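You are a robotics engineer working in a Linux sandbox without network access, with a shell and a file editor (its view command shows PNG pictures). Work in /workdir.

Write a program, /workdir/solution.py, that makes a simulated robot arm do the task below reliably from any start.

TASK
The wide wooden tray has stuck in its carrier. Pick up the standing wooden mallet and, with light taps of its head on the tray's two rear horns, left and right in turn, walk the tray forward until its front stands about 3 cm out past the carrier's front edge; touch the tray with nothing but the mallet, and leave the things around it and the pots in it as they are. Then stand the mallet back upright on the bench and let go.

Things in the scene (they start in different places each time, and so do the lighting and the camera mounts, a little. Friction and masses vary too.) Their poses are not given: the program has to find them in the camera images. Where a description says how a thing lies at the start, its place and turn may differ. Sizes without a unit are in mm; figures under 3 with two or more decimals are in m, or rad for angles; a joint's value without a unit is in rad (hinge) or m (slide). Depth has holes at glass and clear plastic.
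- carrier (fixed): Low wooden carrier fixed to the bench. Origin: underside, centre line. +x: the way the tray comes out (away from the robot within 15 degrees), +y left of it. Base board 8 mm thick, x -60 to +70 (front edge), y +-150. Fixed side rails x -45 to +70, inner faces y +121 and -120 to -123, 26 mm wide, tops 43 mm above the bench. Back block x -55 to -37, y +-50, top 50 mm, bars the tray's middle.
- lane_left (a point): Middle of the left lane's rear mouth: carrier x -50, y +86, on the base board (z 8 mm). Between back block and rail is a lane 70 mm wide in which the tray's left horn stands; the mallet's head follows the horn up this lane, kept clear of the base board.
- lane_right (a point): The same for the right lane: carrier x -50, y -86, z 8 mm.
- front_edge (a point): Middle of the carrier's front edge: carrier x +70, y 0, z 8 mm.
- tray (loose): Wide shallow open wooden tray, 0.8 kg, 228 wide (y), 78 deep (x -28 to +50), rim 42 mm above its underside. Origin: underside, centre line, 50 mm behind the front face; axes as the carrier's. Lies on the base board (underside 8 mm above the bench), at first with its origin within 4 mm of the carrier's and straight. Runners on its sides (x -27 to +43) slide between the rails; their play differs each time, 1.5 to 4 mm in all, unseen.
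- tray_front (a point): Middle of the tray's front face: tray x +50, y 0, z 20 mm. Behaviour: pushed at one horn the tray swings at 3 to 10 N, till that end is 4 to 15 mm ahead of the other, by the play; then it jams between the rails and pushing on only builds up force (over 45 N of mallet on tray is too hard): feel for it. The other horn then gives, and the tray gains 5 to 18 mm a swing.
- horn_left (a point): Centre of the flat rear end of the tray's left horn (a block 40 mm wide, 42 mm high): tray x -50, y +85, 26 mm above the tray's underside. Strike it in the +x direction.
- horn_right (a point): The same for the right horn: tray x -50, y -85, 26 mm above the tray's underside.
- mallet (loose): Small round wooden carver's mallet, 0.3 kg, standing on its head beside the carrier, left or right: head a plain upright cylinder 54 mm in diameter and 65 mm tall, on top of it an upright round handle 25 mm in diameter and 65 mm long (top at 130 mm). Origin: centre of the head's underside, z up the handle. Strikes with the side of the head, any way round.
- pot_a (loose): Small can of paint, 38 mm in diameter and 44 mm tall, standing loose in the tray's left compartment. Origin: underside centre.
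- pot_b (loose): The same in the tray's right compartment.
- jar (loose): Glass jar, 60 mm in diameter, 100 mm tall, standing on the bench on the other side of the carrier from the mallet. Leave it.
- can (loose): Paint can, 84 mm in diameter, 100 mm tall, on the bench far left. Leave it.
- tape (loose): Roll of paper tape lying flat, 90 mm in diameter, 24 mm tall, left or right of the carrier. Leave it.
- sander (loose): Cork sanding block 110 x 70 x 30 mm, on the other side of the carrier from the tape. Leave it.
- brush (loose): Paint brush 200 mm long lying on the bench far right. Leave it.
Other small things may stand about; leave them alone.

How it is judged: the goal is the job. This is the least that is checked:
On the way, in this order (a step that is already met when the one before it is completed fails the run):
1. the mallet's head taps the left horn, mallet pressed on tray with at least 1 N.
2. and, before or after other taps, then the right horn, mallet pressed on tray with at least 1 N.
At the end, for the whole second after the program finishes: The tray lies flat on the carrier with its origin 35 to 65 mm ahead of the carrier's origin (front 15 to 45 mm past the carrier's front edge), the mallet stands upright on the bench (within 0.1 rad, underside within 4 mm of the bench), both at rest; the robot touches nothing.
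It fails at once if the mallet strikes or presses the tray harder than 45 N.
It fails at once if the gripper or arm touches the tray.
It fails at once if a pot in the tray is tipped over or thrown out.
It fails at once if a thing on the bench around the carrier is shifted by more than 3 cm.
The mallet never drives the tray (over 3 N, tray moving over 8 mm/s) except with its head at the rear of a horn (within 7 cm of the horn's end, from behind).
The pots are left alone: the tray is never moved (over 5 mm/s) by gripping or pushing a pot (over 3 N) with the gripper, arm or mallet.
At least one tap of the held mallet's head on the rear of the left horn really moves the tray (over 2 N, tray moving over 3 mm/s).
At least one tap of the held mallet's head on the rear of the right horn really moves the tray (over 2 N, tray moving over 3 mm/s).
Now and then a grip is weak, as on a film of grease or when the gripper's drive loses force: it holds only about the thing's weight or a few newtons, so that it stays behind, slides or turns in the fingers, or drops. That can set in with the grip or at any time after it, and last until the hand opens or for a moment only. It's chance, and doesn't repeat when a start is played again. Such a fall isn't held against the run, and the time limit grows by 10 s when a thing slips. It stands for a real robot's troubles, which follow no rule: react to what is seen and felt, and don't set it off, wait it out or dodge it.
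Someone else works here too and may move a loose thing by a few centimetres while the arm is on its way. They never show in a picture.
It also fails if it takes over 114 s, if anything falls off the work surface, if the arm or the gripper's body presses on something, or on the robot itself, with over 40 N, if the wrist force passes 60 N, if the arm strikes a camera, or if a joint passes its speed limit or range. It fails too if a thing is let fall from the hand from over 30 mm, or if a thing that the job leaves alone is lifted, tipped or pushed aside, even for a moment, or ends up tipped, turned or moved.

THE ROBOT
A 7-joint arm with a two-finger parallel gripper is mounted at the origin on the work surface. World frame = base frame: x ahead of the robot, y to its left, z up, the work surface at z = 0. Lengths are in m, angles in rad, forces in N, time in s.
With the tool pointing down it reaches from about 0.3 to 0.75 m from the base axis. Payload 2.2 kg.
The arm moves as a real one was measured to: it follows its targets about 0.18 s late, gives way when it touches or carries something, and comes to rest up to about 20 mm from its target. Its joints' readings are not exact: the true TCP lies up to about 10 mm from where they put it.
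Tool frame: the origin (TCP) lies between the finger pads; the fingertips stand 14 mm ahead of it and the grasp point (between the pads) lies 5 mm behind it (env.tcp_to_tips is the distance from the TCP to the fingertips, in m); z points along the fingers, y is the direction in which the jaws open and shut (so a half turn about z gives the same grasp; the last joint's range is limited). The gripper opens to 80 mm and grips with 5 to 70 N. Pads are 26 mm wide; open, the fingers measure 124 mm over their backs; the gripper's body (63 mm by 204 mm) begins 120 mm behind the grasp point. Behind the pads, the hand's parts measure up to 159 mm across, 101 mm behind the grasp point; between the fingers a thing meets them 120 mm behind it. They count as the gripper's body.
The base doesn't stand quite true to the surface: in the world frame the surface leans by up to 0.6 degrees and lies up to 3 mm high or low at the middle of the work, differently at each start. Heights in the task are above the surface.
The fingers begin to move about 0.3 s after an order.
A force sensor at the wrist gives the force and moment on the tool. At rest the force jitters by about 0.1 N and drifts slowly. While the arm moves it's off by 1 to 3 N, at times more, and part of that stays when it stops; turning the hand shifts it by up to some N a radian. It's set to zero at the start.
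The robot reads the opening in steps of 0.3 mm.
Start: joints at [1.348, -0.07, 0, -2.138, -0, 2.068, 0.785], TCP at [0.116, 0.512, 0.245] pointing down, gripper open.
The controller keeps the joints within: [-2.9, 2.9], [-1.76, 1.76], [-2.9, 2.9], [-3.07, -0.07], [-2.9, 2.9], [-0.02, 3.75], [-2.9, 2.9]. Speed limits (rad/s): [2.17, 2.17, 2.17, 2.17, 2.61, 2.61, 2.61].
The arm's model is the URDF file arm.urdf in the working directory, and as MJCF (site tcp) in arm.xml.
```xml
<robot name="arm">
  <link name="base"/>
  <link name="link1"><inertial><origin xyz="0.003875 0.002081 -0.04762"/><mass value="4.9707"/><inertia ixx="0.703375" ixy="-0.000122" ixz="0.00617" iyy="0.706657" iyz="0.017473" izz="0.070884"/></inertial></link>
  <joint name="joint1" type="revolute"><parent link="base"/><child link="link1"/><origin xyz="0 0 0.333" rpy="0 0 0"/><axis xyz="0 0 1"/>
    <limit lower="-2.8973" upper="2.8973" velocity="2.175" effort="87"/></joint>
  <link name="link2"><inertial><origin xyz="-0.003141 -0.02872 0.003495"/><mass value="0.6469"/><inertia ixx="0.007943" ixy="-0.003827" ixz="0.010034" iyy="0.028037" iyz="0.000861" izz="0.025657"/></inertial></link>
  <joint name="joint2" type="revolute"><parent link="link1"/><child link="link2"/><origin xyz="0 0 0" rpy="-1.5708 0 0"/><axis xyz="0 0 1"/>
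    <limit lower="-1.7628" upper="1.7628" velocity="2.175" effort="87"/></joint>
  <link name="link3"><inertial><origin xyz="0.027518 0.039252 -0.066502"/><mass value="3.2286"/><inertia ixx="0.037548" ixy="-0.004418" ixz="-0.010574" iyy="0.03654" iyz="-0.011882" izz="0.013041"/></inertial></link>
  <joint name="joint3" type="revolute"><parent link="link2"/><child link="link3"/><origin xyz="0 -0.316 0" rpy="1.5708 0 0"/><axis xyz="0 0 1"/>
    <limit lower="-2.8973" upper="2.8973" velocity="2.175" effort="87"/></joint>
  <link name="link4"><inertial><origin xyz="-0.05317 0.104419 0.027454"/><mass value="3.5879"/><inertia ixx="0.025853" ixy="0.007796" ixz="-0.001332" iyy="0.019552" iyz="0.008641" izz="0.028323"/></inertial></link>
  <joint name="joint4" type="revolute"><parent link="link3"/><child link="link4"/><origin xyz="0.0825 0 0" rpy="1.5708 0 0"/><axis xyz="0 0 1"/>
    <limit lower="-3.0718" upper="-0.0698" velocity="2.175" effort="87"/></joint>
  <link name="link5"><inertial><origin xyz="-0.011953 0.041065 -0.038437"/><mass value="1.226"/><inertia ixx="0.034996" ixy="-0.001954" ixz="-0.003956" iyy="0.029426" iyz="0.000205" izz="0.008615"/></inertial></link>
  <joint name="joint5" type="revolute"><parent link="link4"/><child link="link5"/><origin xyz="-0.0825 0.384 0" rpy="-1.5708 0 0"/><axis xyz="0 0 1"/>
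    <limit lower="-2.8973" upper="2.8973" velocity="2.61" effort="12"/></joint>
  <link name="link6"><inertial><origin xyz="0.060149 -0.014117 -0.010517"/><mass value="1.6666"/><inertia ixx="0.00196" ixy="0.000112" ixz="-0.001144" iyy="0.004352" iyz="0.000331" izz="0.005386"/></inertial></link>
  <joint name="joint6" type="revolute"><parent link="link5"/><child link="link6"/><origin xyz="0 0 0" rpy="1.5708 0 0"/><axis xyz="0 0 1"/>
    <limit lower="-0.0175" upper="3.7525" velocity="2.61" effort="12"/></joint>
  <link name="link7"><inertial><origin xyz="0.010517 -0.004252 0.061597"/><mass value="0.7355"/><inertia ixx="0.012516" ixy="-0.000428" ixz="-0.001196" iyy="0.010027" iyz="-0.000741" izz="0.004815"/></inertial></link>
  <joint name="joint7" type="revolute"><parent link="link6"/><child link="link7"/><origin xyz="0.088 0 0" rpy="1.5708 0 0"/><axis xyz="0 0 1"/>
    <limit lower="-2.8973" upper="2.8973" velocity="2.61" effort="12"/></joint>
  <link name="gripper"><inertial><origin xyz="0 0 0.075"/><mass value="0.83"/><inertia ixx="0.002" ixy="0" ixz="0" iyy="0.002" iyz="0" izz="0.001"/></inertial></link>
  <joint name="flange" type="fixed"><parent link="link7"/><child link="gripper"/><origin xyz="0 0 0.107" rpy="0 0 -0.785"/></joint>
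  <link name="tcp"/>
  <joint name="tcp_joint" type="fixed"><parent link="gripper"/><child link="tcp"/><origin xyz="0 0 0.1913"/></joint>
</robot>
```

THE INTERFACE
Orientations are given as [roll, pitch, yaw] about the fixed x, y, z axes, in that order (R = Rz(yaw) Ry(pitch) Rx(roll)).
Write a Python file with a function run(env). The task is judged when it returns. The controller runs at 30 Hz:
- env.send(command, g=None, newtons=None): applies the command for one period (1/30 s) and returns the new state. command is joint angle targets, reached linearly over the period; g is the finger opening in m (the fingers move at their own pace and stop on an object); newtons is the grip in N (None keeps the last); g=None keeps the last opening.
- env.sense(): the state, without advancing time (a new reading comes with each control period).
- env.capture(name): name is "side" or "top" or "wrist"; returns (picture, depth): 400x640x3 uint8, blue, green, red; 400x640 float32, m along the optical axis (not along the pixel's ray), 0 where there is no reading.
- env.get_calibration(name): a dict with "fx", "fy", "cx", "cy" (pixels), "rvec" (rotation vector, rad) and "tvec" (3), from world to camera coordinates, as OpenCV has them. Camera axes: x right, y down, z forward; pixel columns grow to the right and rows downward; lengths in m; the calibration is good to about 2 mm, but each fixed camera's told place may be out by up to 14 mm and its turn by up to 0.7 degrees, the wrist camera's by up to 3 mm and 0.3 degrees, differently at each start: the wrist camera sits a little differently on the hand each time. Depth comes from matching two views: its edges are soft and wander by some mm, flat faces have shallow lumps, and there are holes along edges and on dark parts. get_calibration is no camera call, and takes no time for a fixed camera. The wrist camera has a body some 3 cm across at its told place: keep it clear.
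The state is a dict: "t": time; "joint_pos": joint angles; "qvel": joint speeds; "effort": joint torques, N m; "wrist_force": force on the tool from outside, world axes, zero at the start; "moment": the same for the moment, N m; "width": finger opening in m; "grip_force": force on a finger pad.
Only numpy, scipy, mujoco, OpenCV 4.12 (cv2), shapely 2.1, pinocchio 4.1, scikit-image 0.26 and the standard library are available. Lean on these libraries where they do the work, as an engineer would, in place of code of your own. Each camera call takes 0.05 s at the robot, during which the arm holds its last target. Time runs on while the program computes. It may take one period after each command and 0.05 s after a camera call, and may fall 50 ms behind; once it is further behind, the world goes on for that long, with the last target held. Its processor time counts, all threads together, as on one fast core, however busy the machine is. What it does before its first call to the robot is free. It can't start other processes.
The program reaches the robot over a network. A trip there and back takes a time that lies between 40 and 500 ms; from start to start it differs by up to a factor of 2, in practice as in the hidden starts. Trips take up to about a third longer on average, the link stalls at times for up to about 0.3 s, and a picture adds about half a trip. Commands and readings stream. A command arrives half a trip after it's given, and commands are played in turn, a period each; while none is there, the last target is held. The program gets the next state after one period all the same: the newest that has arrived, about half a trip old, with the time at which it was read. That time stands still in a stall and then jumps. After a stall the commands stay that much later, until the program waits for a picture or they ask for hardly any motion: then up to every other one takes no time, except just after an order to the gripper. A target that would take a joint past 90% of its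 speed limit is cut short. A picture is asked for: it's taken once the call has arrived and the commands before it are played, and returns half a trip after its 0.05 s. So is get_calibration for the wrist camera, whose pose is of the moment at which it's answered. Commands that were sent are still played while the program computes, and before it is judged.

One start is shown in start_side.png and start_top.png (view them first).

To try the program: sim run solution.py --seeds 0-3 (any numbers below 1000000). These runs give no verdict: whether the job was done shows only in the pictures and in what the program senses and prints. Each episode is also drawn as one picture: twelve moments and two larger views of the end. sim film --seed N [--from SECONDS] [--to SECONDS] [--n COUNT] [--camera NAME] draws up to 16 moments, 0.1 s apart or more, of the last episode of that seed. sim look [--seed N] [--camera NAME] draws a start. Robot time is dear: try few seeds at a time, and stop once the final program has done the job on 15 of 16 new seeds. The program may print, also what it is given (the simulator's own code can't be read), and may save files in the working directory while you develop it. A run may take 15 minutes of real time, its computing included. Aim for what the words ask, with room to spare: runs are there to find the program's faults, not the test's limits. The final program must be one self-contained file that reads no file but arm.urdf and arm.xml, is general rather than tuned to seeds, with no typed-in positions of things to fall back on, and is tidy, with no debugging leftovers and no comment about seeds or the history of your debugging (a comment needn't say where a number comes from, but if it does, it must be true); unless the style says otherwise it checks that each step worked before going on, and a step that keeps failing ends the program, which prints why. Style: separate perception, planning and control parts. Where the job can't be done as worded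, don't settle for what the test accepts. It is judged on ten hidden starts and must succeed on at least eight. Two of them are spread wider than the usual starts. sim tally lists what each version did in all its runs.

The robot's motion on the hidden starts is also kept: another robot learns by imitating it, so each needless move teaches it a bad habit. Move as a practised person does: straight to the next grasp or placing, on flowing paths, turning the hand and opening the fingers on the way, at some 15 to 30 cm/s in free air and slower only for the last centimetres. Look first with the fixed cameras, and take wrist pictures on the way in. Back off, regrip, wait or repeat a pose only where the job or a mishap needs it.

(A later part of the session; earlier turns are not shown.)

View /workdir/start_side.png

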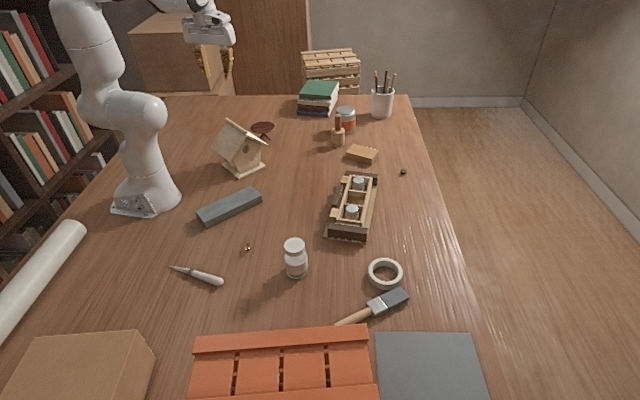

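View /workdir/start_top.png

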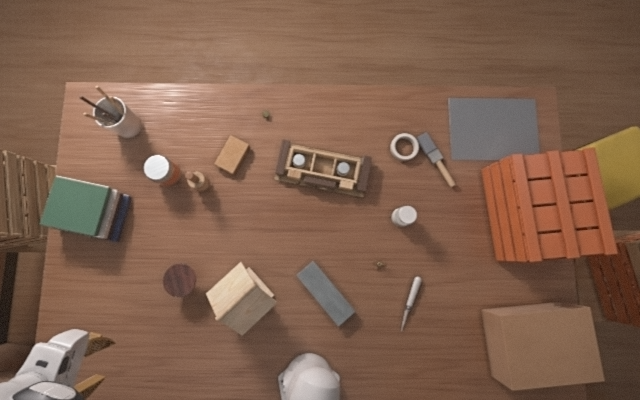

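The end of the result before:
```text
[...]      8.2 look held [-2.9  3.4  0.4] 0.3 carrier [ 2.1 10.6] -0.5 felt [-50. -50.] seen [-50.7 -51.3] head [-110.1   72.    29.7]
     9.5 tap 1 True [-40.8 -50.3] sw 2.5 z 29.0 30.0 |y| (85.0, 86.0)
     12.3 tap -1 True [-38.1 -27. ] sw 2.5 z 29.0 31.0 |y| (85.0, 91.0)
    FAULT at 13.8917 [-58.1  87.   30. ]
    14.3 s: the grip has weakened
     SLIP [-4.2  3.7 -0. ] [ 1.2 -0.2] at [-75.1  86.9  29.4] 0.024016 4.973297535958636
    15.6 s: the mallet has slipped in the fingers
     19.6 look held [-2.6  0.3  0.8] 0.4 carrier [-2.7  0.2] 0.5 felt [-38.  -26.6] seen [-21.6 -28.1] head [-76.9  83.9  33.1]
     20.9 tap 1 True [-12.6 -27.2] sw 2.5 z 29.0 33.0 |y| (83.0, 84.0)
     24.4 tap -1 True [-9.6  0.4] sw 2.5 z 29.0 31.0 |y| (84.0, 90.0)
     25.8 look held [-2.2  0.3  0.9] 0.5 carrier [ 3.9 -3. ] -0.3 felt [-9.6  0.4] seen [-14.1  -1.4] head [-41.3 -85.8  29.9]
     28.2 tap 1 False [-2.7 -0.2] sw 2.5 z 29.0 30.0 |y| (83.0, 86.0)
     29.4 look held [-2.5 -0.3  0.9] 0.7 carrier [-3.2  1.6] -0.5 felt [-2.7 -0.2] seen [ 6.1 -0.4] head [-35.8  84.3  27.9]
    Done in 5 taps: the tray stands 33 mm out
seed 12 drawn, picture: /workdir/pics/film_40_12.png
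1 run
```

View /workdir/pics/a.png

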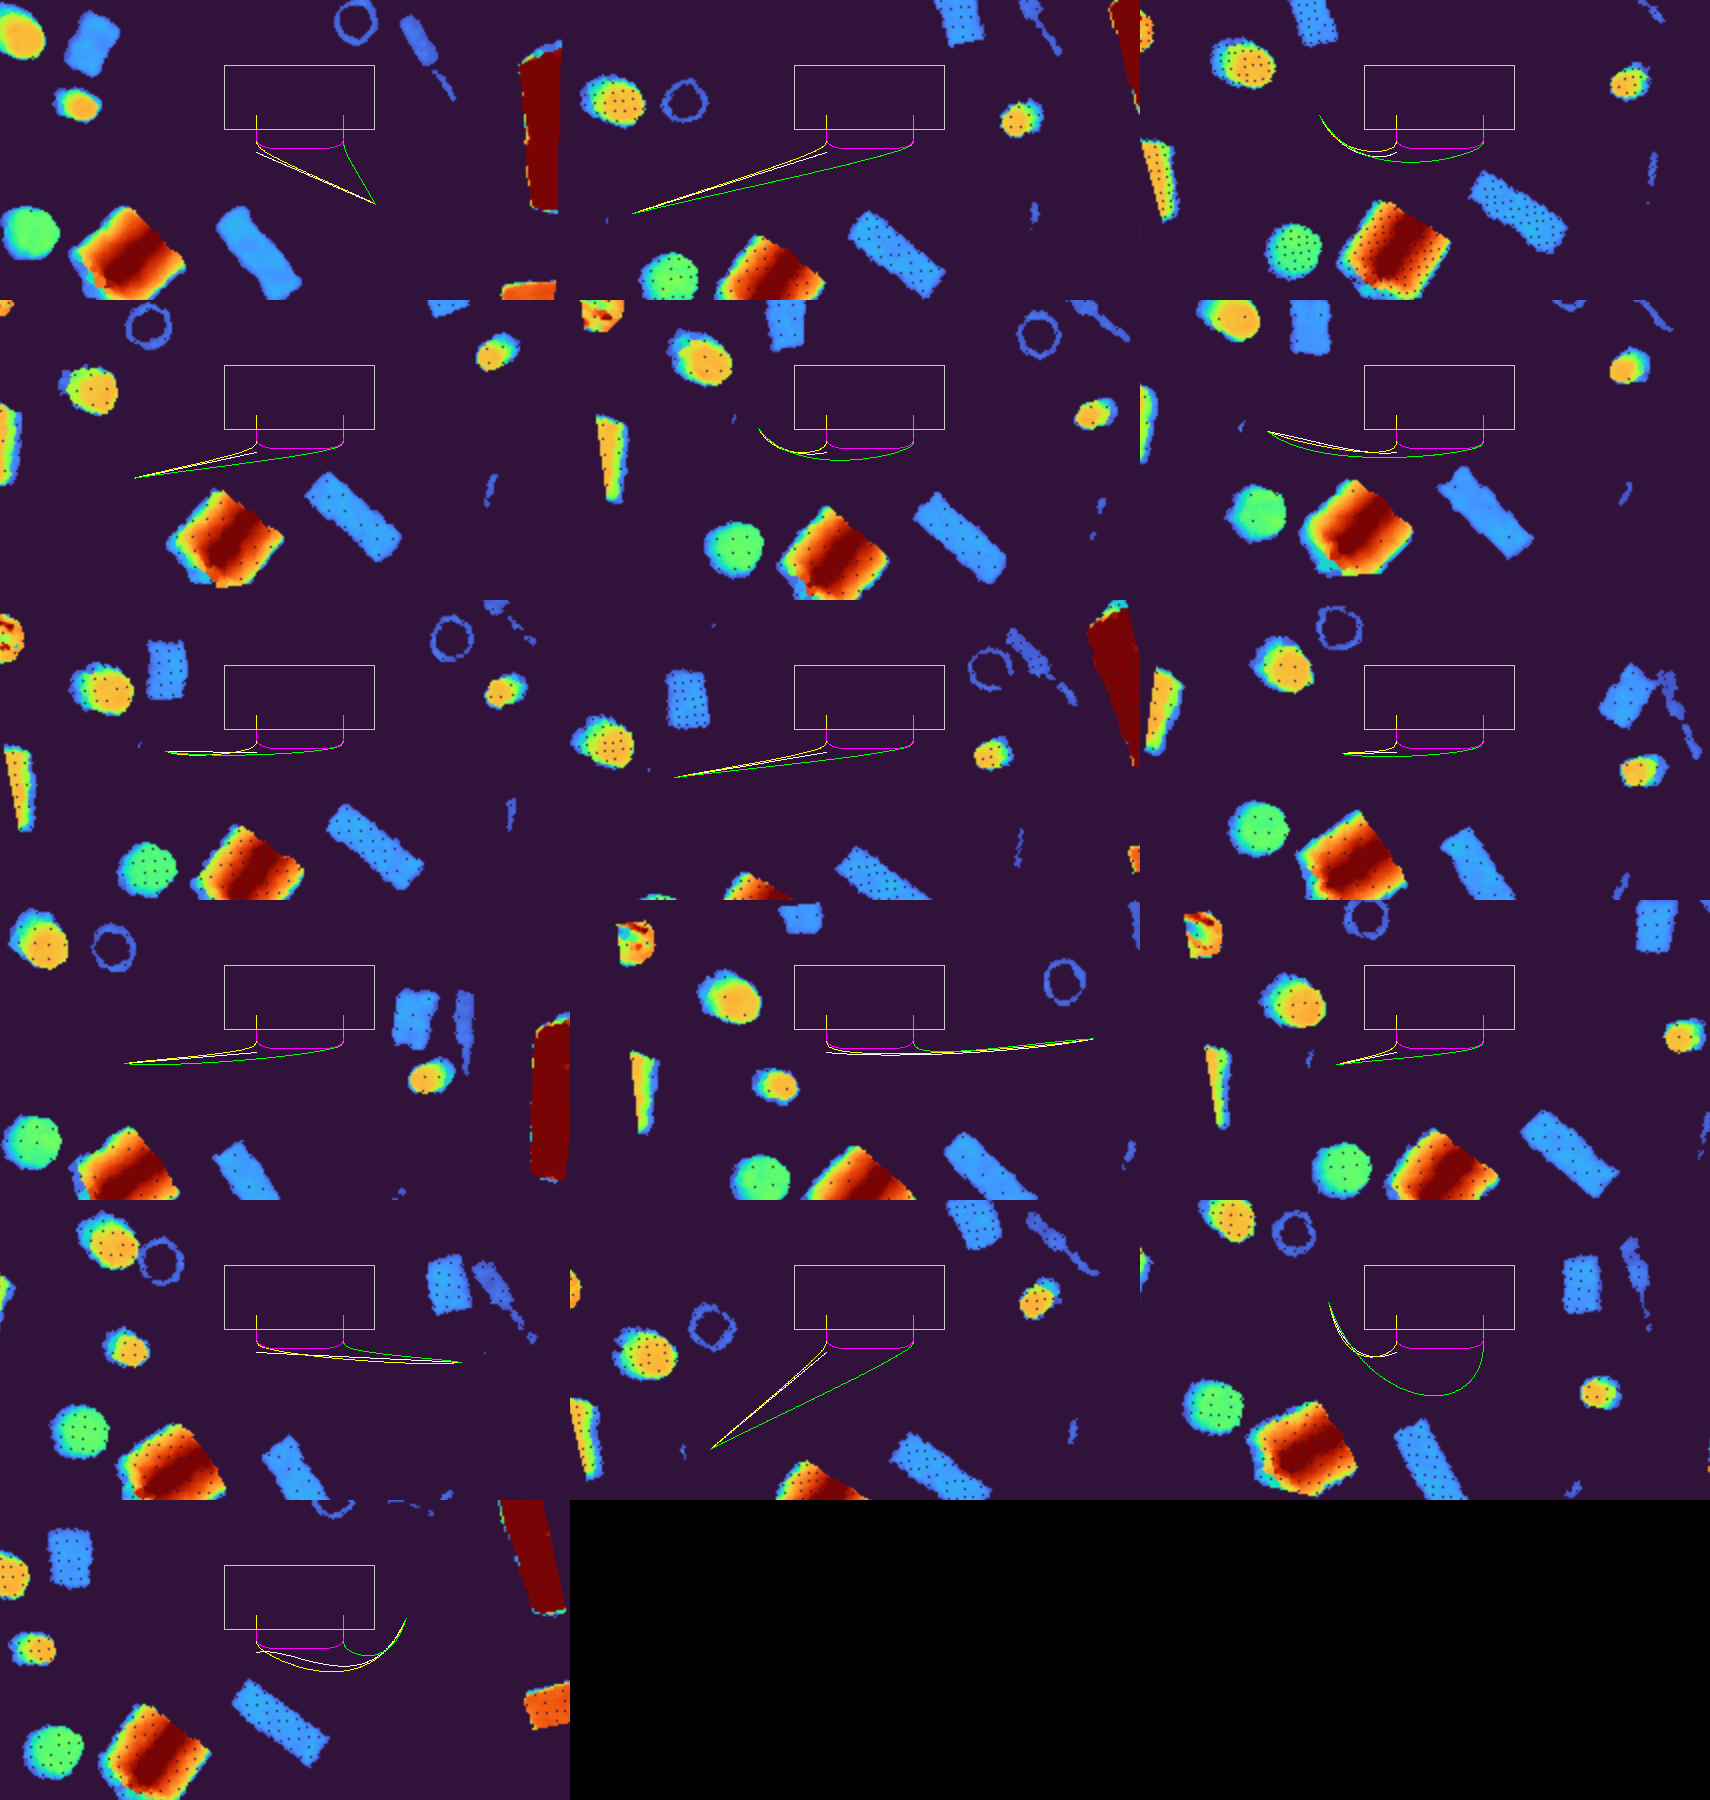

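```bash
cd /workdir; PYTHONPATH=dev python - <<'E'
from ed import Ed
e=Ed()
e.between("    for a, b in product(np.arange(0.02 if leaving","        s = arc_length(path)\n        gap",'''    bows = (-0.04, -0.02, 0, 0.02, 0.035, 0.05, 0.07, 0.09, 0.12, 0.15, 0.19)
    for a, b, early in product(bows[3:] if leaving else bows, bows, (0, 1)):
        path = bezier(first, first + quarter * (early and not leaving) - (a, 0, 0),
                      end - quarter * early - (b, 0, 0), end)
''')
e.rep('''        """Expect to push with a force at a lever from the TCP, and give way only along its line. Fades unless renewed."""''','''        """Expect to push at a lever from the TCP, giving way only along the force. Fades unless renewed."""''')
e.rep('''    def bracing(self, J, stiffness):
''','''    def bracing(self, J, stiffness):
        """The lead that cancels the sag and tilt under the expected push."""
''')
e.save()
E
python dev/paths.py; awk 'length>120{print FILENAME": "FNR}' solution.py
```

View /workdir/pics/a.png

```text
1c21 [-208. -151.   30.] [30, 30, 30, 30] [0.] 0.0
e14c [-228.  475.   30.] [30, 30, 30, 30] [0.] 0.0
eb3e [-31. 240.  30.] [30, 30, 30, 30] [0.] 0.0
12fa [-156.  330.   30.] [30, 30, 30, 30] [0.] 0.0
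3a22 [-58. 222.  30.] [30, 30, 30, 30] [0.] 0.0
4c72 [-63. 344.  30.] [30, 30, 44, 30] [0.] 0.0
0de1 [-103.  270.   30.] [30, 30, 30, 30] [0.] 0.0
74b2 [-155.  390.   30.] [30, 30, 30, 30] [0.] 0.0
859a [-107.  196.   30.] [30, 30, 30, 30] [0.] 0.0
f8f9 [-127.  352.   30.] [30, 30, 30, 30] [0.] 0.0
af24 [ -78. -447.   30.] [30, 30, 30, 30] [0.] 0.0
bd62 [-130.  206.   30.] [30, 30, 30, 30] [0.] 0.0
764e [-125. -323.   30.] [30, 30, 30, 30] [0.] 0.0
38a4 [-299.  319.   30.] [30, 30, 30, 30] [0.] 0.0
7127 [ -6. 222.  30.] [30, 30, 30, 30] [0.] 0.0
7354 [ -37. -212.   30.] [30, 30, 30, 30] [0.] 0.0
```

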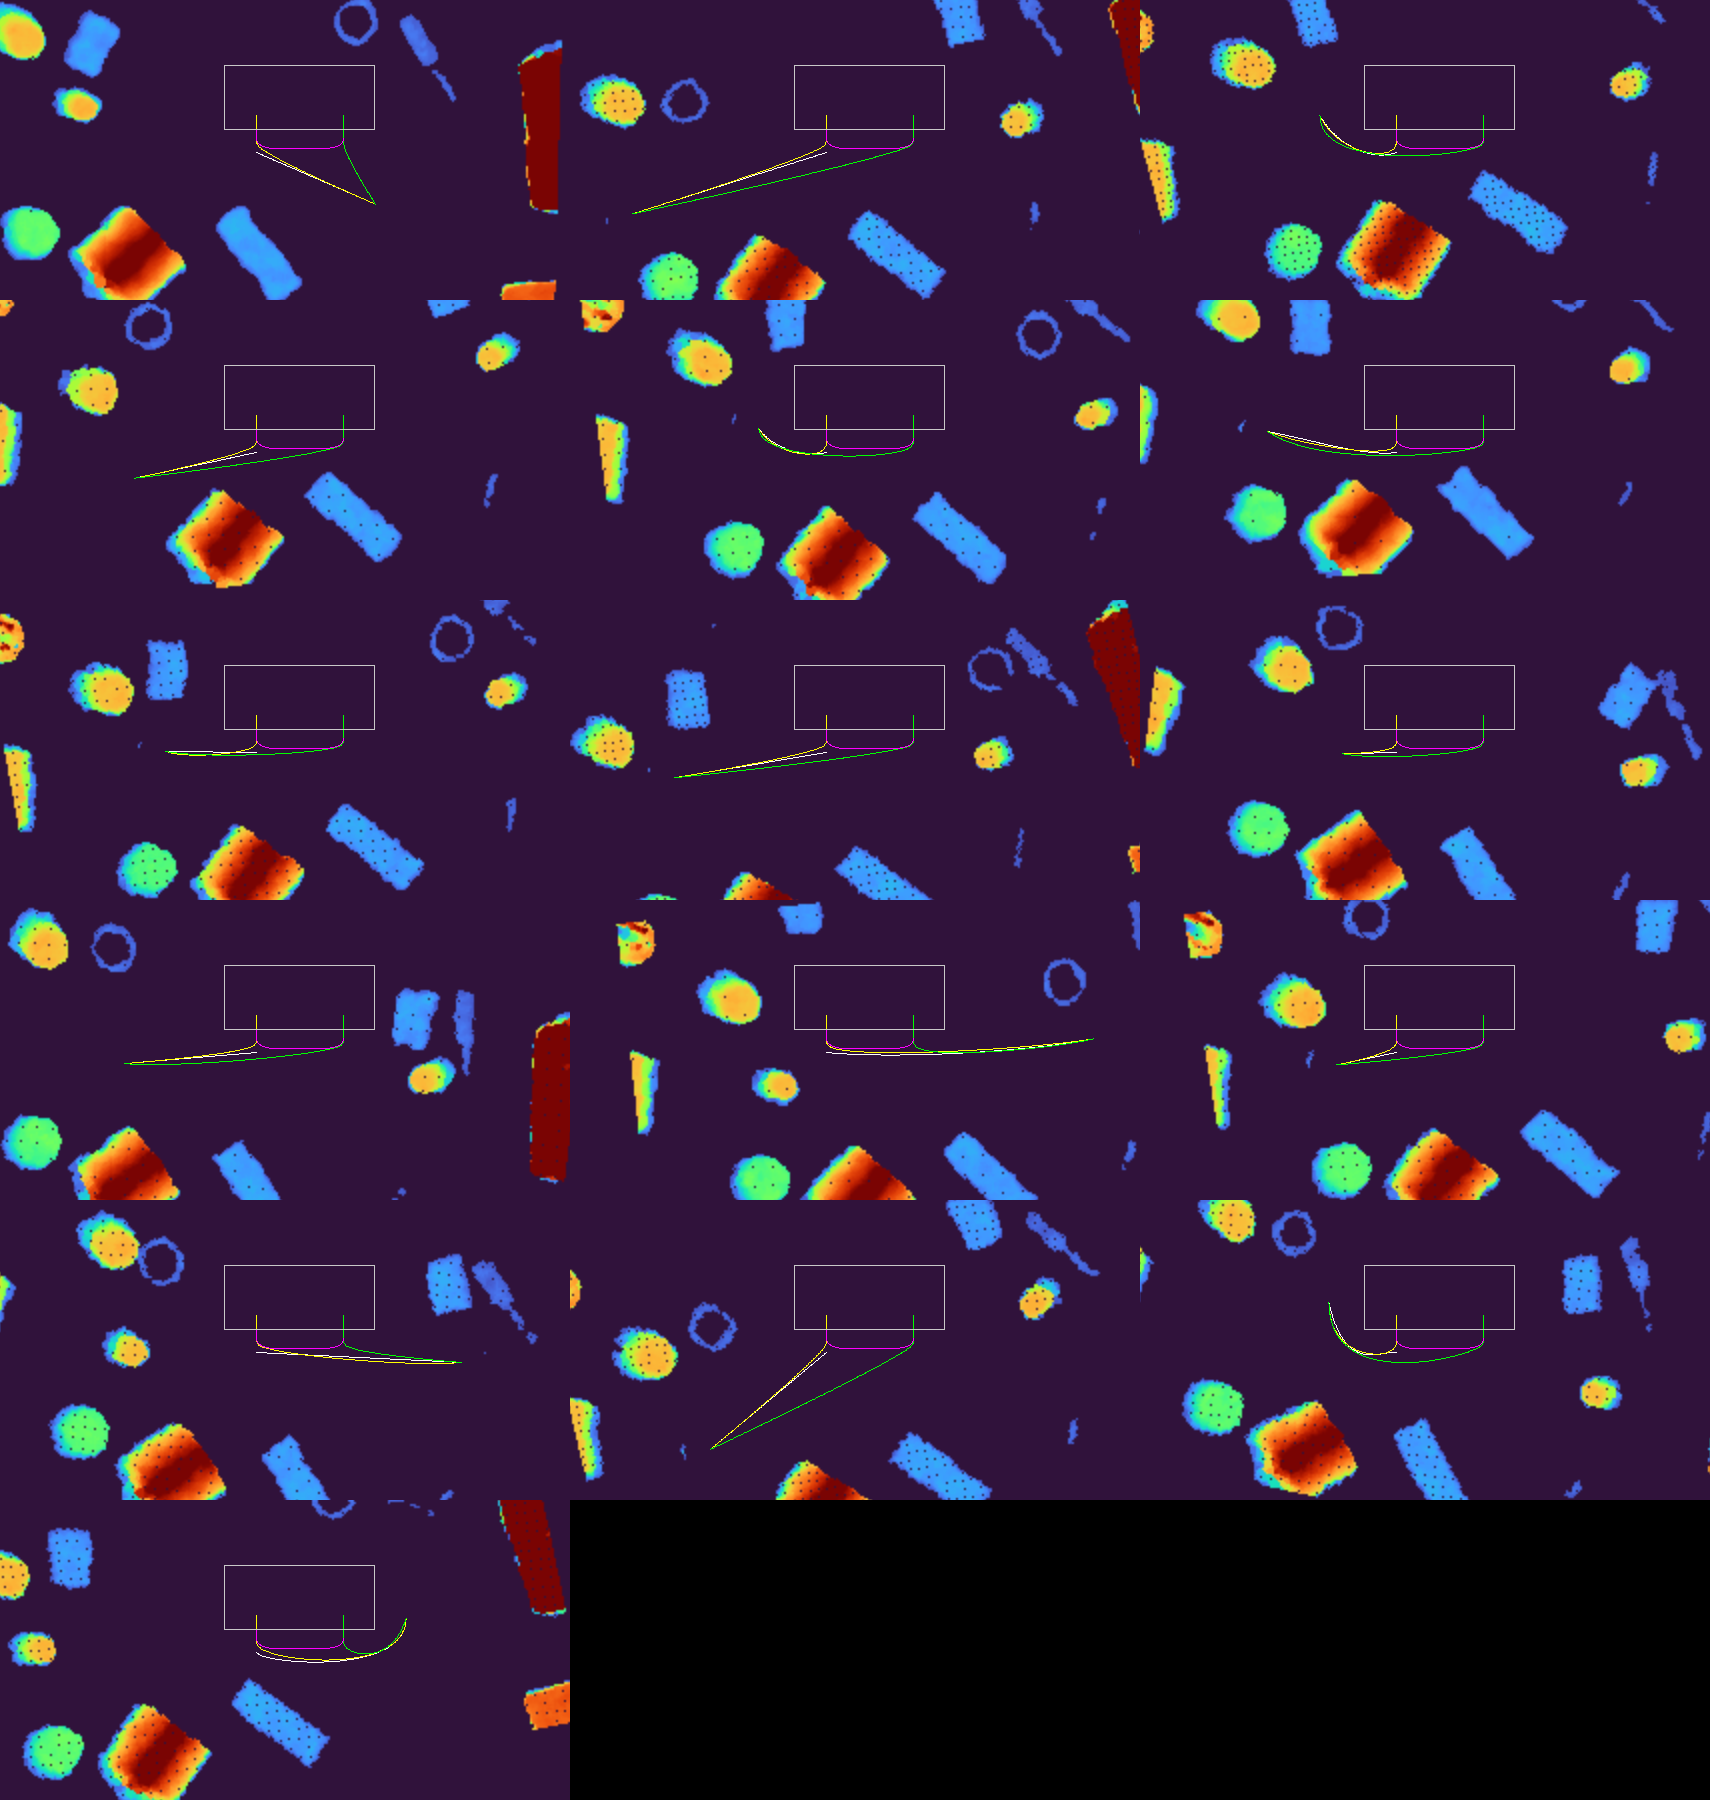

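```bash
cd /workdir; sim run solution.py --seeds 100-107
```

```text
seed 100: ran (34.27 s, 0.51 s of it while the program computed)
  peaks (forces smoothed over 0.04 s; joint_speed as a share of its limit): {'wrist_N': 11.39, 'joint_speed': 0.37}
  printed:
    Done in 5 taps: the tray stands 32 mm out
seed 101: ran (27.85 s, 0.52 s of it while the program computed)
  peaks (forces smoothed over 0.04 s; joint_speed as a share of its limit): {'wrist_N': 13.89, 'joint_speed': 0.33}
  printed:
    Done in 4 taps: the tray stands 32 mm out
seed 102: ran (29.64 s, 0.52 s of it while the program computed)
  peaks (forces smoothed over 0.04 s; joint_speed as a share of its limit): {'wrist_N': 10.27, 'joint_speed': 0.32}; upsets: ['mallet was moved 26 mm at 4.2 s']
  printed:
    Done in 4 taps: the tray stands 29 mm out
seed 103: ran (32.17 s, 0.5 s of it while the program computed)
  peaks (forces smoothed over 0.04 s; joint_speed as a share of its limit): {'wrist_N': 12.57, 'joint_speed': 0.36}; upsets: ['mallet was moved 18 mm at 2.5 s']
  printed:
    Done in 5 taps: the tray stands 33 mm out
seed 104: ran (28.9 s, 0.41 s of it while the program computed)
  peaks (forces smoothed over 0.04 s; joint_speed as a share of its limit): {'wrist_N': 10.87, 'joint_speed': 0.28}
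  printed:
    Done in 5 taps: the tray stands 31 mm out
seed 105: ran (29.64 s, 0.43 s of it while the program computed)
  peaks (forces smoothed over 0.04 s; joint_speed as a share of its limit): {'wrist_N': 11.23, 'joint_speed': 0.3}; upsets: ['mallet was moved 29 mm at 2.7 s']
  printed:
    Done in 5 taps: the tray stands 33 mm out
seed 106: ran (35.39 s, 0.49 s of it while the program computed)
  peaks (forces smoothed over 0.04 s; joint_speed as a share of its limit): {'wrist_N': 11.61, 'joint_speed': 0.33}
  printed:
    Done in 5 taps: the tray stands 32 mm out
seed 107: ran (29.77 s, 0.46 s of it while the program computed)
  peaks (forces smoothed over 0.04 s; joint_speed as a share of its limit): {'wrist_N': 13.36, 'joint_speed': 0.34}
  printed:
    Done in 6 taps: the tray stands 30 mm out
seed 100 drawn, picture: /workdir/pics/film_48_100.png
seed 101 drawn, picture: /workdir/pics/film_48_101.png
seed 102 drawn, picture: /workdir/pics/film_48_102.png
seed 103 drawn, picture: /workdir/pics/film_48_103.png
seed 104 drawn, picture: /workdir/pics/film_48_104.png
seed 105 drawn, picture: /workdir/pics/film_48_105.png
seed 106 drawn, picture: /workdir/pics/film_48_106.png
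seed 107 drawn, picture: /workdir/pics/film_48_107.png
8 run
```

```bash
cd /workdir; sim run solution.py --seeds 108-115 | grep -v drawn; for s in $(seq 100 115); do sim film --seed $s --n 2 --camera top; done | tee dev/films.txt; python -c "
import cv2;print(cv2.imread(open('dev/films.txt').read().split()[1]).shape)"
```

```text
seed 108: ran (33.68 s, 0.54 s of it while the program computed)
  peaks (forces smoothed over 0.04 s; joint_speed as a share of its limit): {'wrist_N': 10.92, 'joint_speed': 0.44}; upsets: ['mallet was moved 27 mm at 2.7 s']
  printed:
    Done in 6 taps: the tray stands 27 mm out
seed 109: ran (30.84 s, 0.51 s of it while the program computed)
  peaks (forces smoothed over 0.04 s; joint_speed as a share of its limit): {'wrist_N': 10.11, 'joint_speed': 0.43}
  printed:
    Done in 4 taps: the tray stands 30 mm out
seed 110: ran (48.48 s, 0.63 s of it while the program computed)
  peaks (forces smoothed over 0.04 s; joint_speed as a share of its limit): {'wrist_N': 9.77, 'joint_speed': 0.32}
  printed:
    8.3 s: the mallet has slipped in the fingers
    19.5 s: the grip has weakened
    Done in 9 taps: the tray stands 30 mm out
seed 111: ran (33.37 s, 0.48 s of it while the program computed)
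  peaks (forces smoothed over 0.04 s; joint_speed as a share of its limit): {'wrist_N': 9.73, 'joint_speed': 0.31}
  printed:
    Done in 7 taps: the tray stands 29 mm out
seed 112: ran (33.02 s, 0.53 s of it while the program computed)
  peaks (forces smoothed over 0.04 s; joint_speed as a share of its limit): {'wrist_N': 10.39, 'joint_speed': 0.39}
  printed:
    Done in 7 taps: the tray stands 26 mm out
seed 113: ran (35.14 s, 0.52 s of it while the program computed)
  peaks (forces smoothed over 0.04 s; joint_speed as a share of its limit): {'wrist_N': 9.75, 'joint_speed': 0.31}
  printed:
    Done in 7 taps: the tray stands 31 mm out
seed 114: ran (28.38 s, 0.52 s of it while the program computed)
  peaks (forces smoothed over 0.04 s; joint_speed as a share of its limit): {'wrist_N': 11.5, 'joint_speed': 0.33}
  printed:
    Done in 4 taps: the tray stands 27 mm out
seed 115: ran (37.92 s, 0.44 s of it while the program computed)
  peaks (forces smoothed over 0.04 s; joint_speed as a share of its limit): {'wrist_N': 10.68, 'joint_speed': 0.4}
  printed:
    Done in 8 taps: the tray stands 29 mm out
8 run
picture: /workdir/pics/part_4_100.png
picture: /workdir/pics/part_5_101.png
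picture: /workdir/pics/part_6_102.png
picture: /workdir/pics/part_7_103.png
picture: /workdir/pics/part_8_104.png
picture: /workdir/pics/part_9_105.png
picture: /workdir/pics/part_10_106.png
picture: /workdir/pics/part_11_107.png
picture: /workdir/pics/part_12_108.png
picture: /workdir/pics/part_13_109.png
picture: /workdir/pics/part_14_110.png
picture: /workdir/pics/part_15_111.png
picture: /workdir/pics/part_16_112.png
picture: /workdir/pics/part_17_113.png
picture: /workdir/pics/part_18_114.png
picture: /workdir/pics/part_19_115.png
(450, 1200, 3)
```

```bash
cd /workdir; python - <<'E'
import cv2,numpy as np
T=[]
for l in open('dev/films.txt'):
    im=cv2.imread(l.split()[1]);a,b=im[:,:600],im[:,600:]
    d=cv2.absdiff(cv2.GaussianBlur(a,(3,3),0),cv2.GaussianBlur(b,(3,3),0)).max(2)
    o=b.copy();c,_=cv2.findContours((d>28).astype('uint8'),cv2.RETR_EXTERNAL,cv2.CHAIN_APPROX_NONE)
    o=cv2.resize(o,None,fx=1.5,fy=1.5,interpolation=cv2.INTER_CUBIC);cv2.drawContours(o,[(k*1.5).astype('int32') for k in c],-1,(0,255,0),1)
    o=o[130:560,110:780].copy();cv2.putText(o,l.strip()[-7:-4],(5,20),0,.7,(0,255,255),2);T.append(o)
cv2.imwrite('pics/a.png',np.vstack([np.hstack(T[i:i+2]) for i in range(0,8,2)]));cv2.imwrite('pics/b.png',np.vstack([np.hstack(T[i:i+2]) for i in range(8,16,2)]))
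E
sim film --seed 110 --from 5.5 --to 21 --n 16 --camera wrist; sim tally solution.py
```

View /workdir/pics/a.png

View /workdir/pics/b.png

View /workdir/pics/part_20_110.png

```text
picture: /workdir/pics/part_20_110.png
versions 1-9: 22 runs
version 10, dev/f_push.py: 1 runs, on seeds 7; peak wrist force 38 N, highest fall 0 mm, largest shift of a thing to be left alone 25 mm
version 11, dev/f_lift.py: 1 runs, on seeds 3; peak wrist force 12 N, highest fall 0 mm, largest shift of a thing to be left alone 0 mm
version 12, dev/r.py: 8 runs, on seeds 8-15; peak wrist force 16 N, highest fall 0 mm, largest shift of a thing to be left alone 0 mm
version 13, dev/f_t1.py: 1 runs, on seeds 10; peak wrist force 17 N, highest fall 1 mm, largest shift of a thing to be left alone 0 mm
version 14, dev/f_t2.py: 1 runs, on seeds 11; peak wrist force 4 N, highest fall 4 mm, largest shift of a thing to be left alone 0 mm
version 15, dev/f_t2.py: 1 runs, on seeds 11; peak wrist force 11 N, highest fall 3 mm, largest shift of a thing to be left alone 0 mm
version 16, dev/f_t1.py: 1 runs, on seeds 14; peak wrist force 7 N, highest fall 4 mm, largest shift of a thing to be left alone 0 mm
version 17, dev/f_push.py: 1 runs, on seeds 7; peak wrist force 13 N, highest fall 0 mm, largest shift of a thing to be left alone 0 mm
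version 18, dev/f_t1.py: 1 runs, on seeds 14; peak wrist force 10 N, highest fall 3 mm, largest shift of a thing to be left alone 0 mm
version 19, dev/f_push.py: 1 runs, on seeds 7; peak wrist force 13 N, highest fall 0 mm, largest shift of a thing to be left alone 0 mm
version 20, dev/f_weak.py: 1 runs, on seeds 12; peak wrist force 11 N, highest fall 0 mm, largest shift of a thing to be left alone 0 mm
version 21, solution.py as it stands: 16 runs, on seeds 100-115; peak wrist force 14 N, highest fall 0 mm, largest shift of a thing to be left alone 0 mm
```

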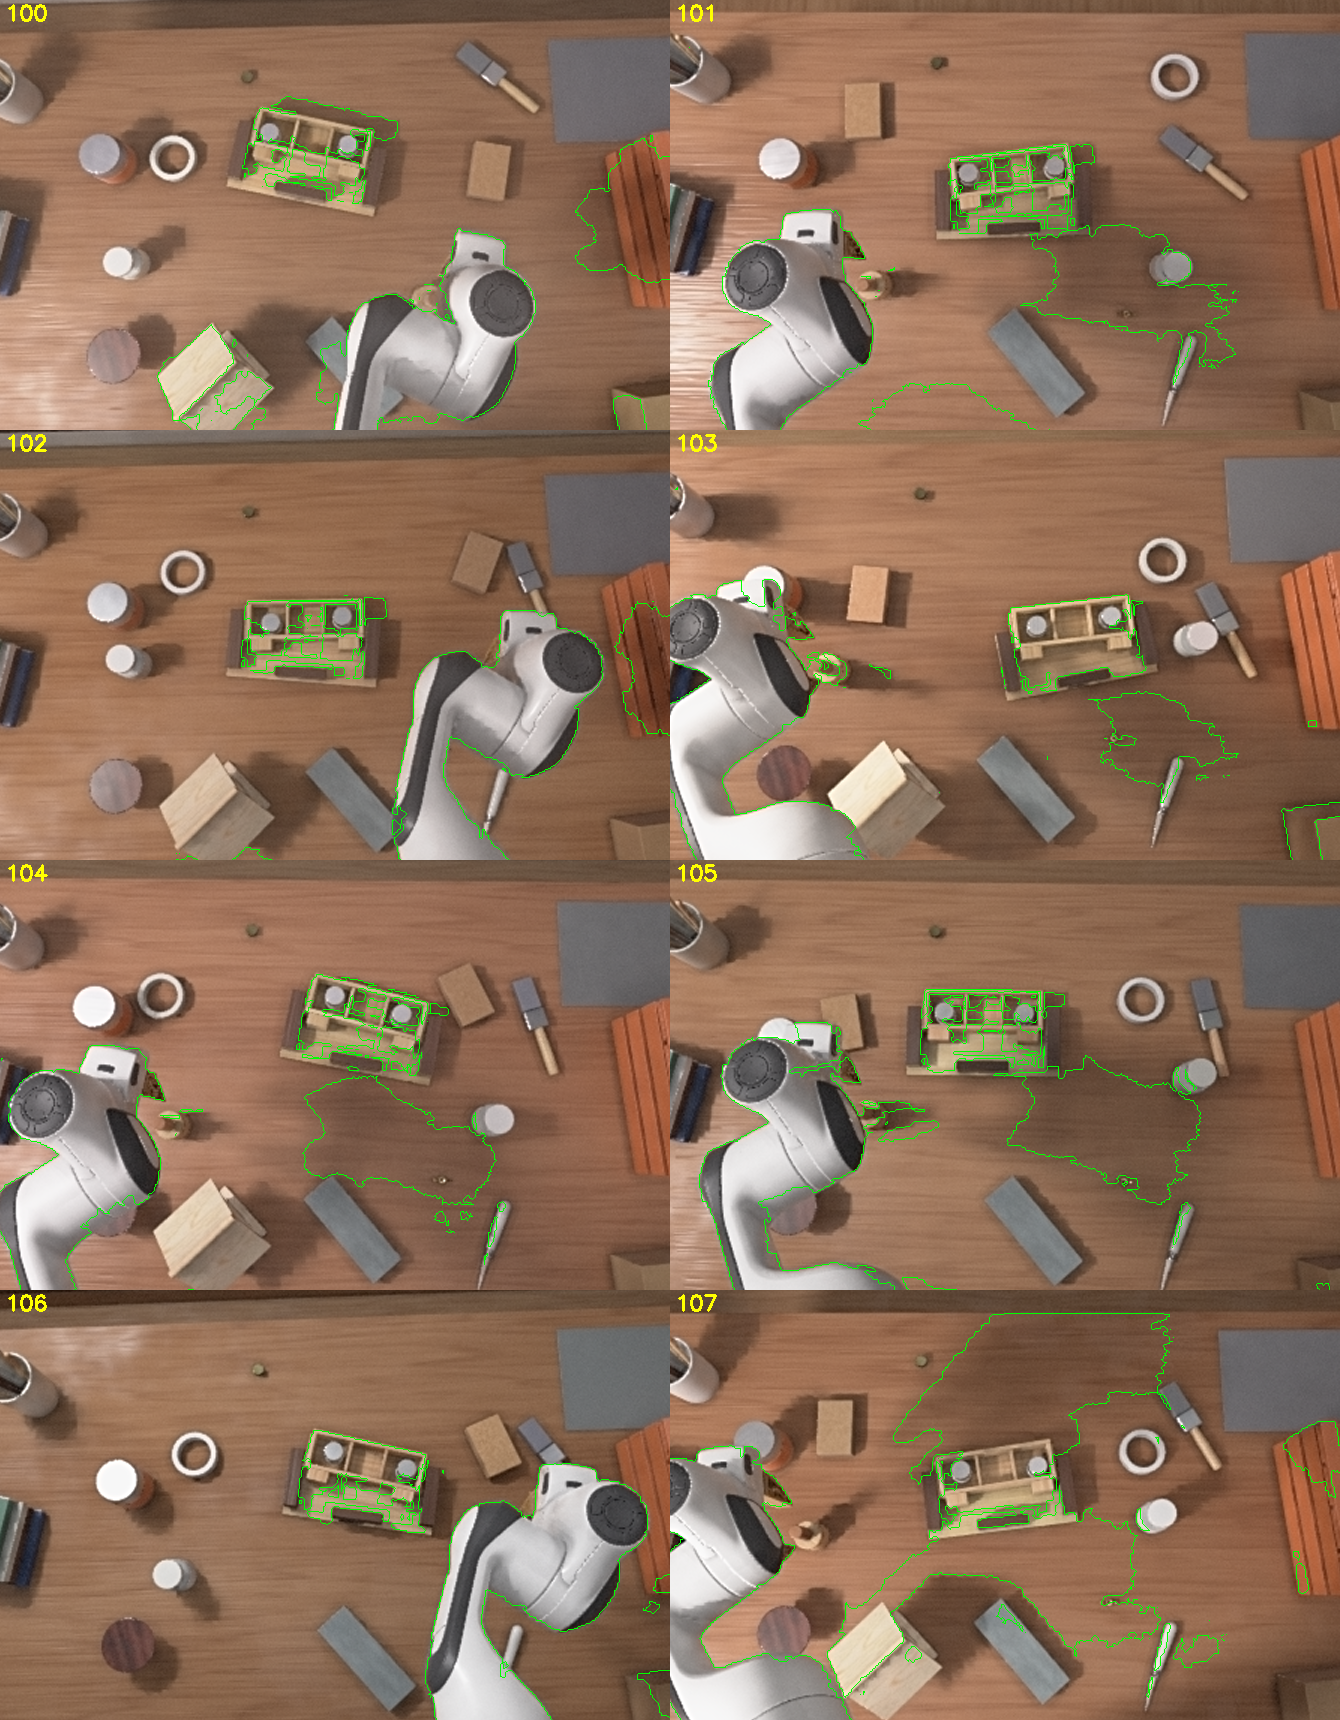

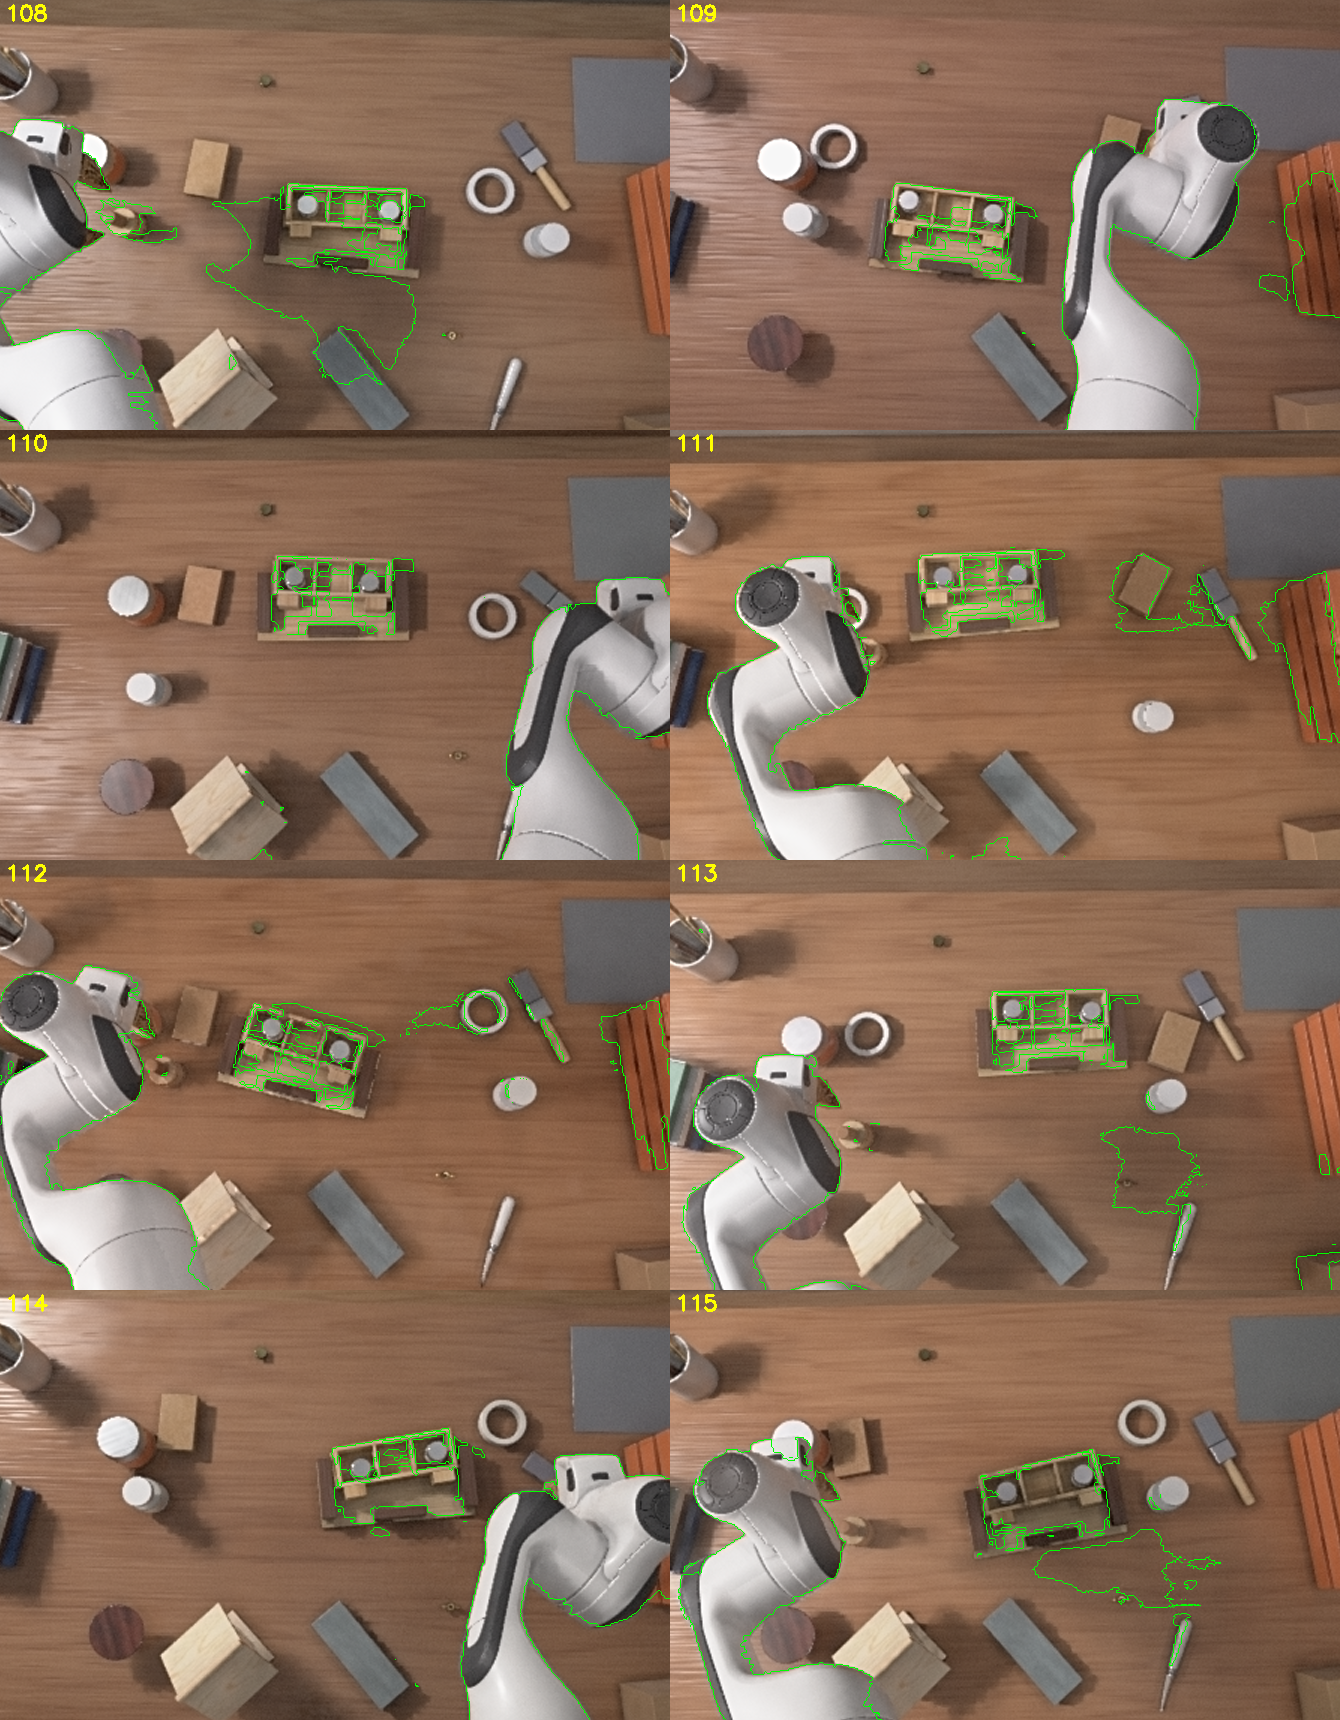

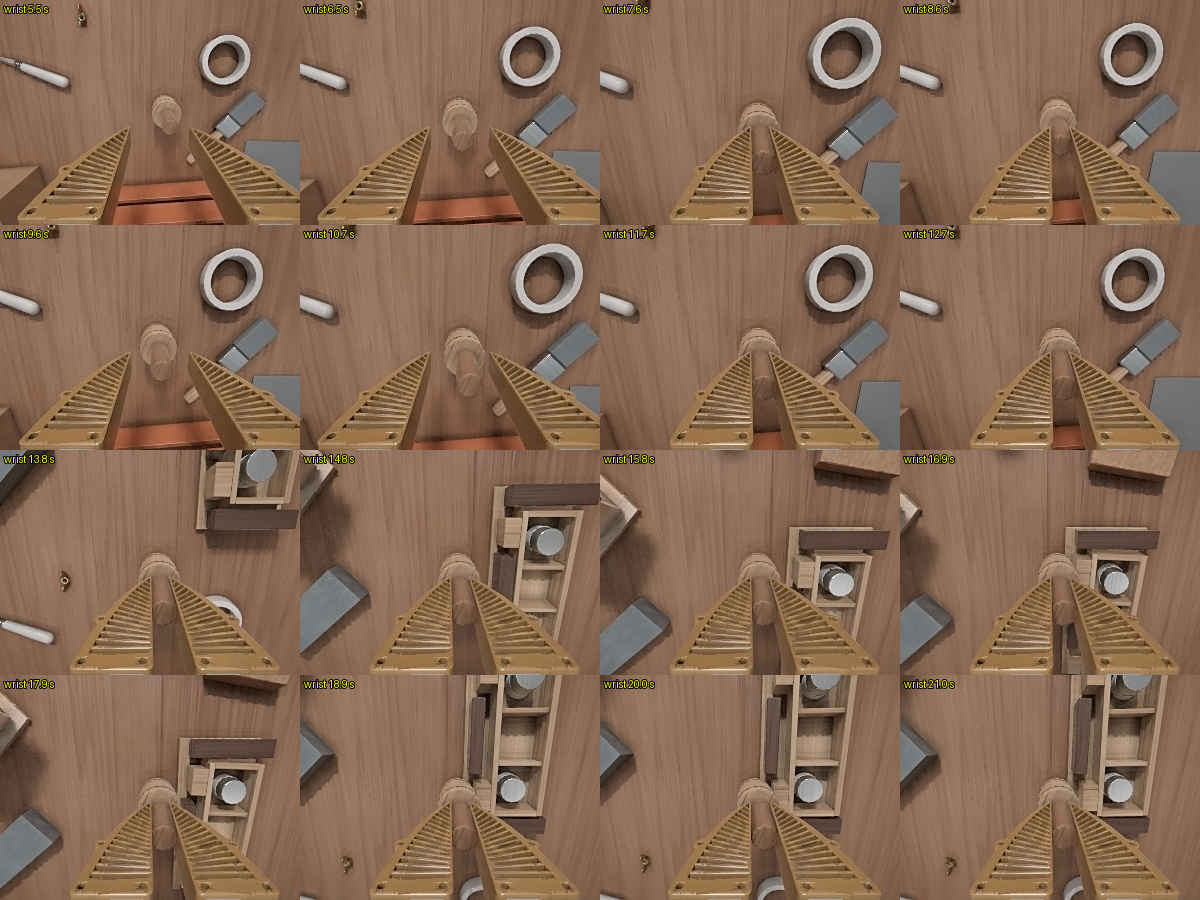

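```bash
cd /workdir; python - <<'E'
import ast,re
s=open('solution.py').read();t=ast.parse(s)
names={n.name for n in ast.walk(t) if isinstance(n,(ast.FunctionDef,ast.ClassDef))}|{n.id for n in ast.walk(t) if isinstance(n,ast.Name)}|{(a.asname or a.name) for n in ast.walk(t) if isinstance(n,(ast.Import,ast.ImportFrom)) for a in n.names}
print([n for n in names if len(re.findall(r'\b'+n+r'\b',s))==1])
E
grep -n -i "seed\|debug\|print(\|open(" solution.py; wc -l solution.py
```

```text
['dataclass', 'zip', 'enumerate', 'super', 'list']
755:                print(f"{self.arm.state['t']:.1f} s: {alarm}")
757:                print(f"{self.arm.state['t']:.1f} s: {slip}")
763:        print(f"Done in {self.taps} taps: the tray stands {(self.tray_x() + TRAY_FRONT - BOARD[1]) * 1000:.0f} mm out")
1027:        print("Stopped:", reason)
1027 solution.py
```

```bash
cd /workdir; sed -i '/^from dataclasses import dataclass$/d' solution.py; sim run solution.py --seeds 116; sim tally solution.py | tail -2
```

```text
seed 116: ran (37.36 s, 0.49 s of it while the program computed)
  peaks (forces smoothed over 0.04 s; joint_speed as a share of its limit): {'wrist_N': 10.46, 'joint_speed': 0.38}
  printed:
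    Done in 7 taps: the tray stands 30 mm out
seed 116 drawn, picture: /workdir/pics/film_57_116.png
1 run
version 21, solution.py: 16 runs, on seeds 100-115; peak wrist force 14 N, highest fall 0 mm, largest shift of a thing to be left alone 0 mm
version 22, solution.py as it stands: 1 runs, on seeds 116; peak wrist force 10 N, highest fall 0 mm, largest shift of a thing to be left alone 0 mm
```

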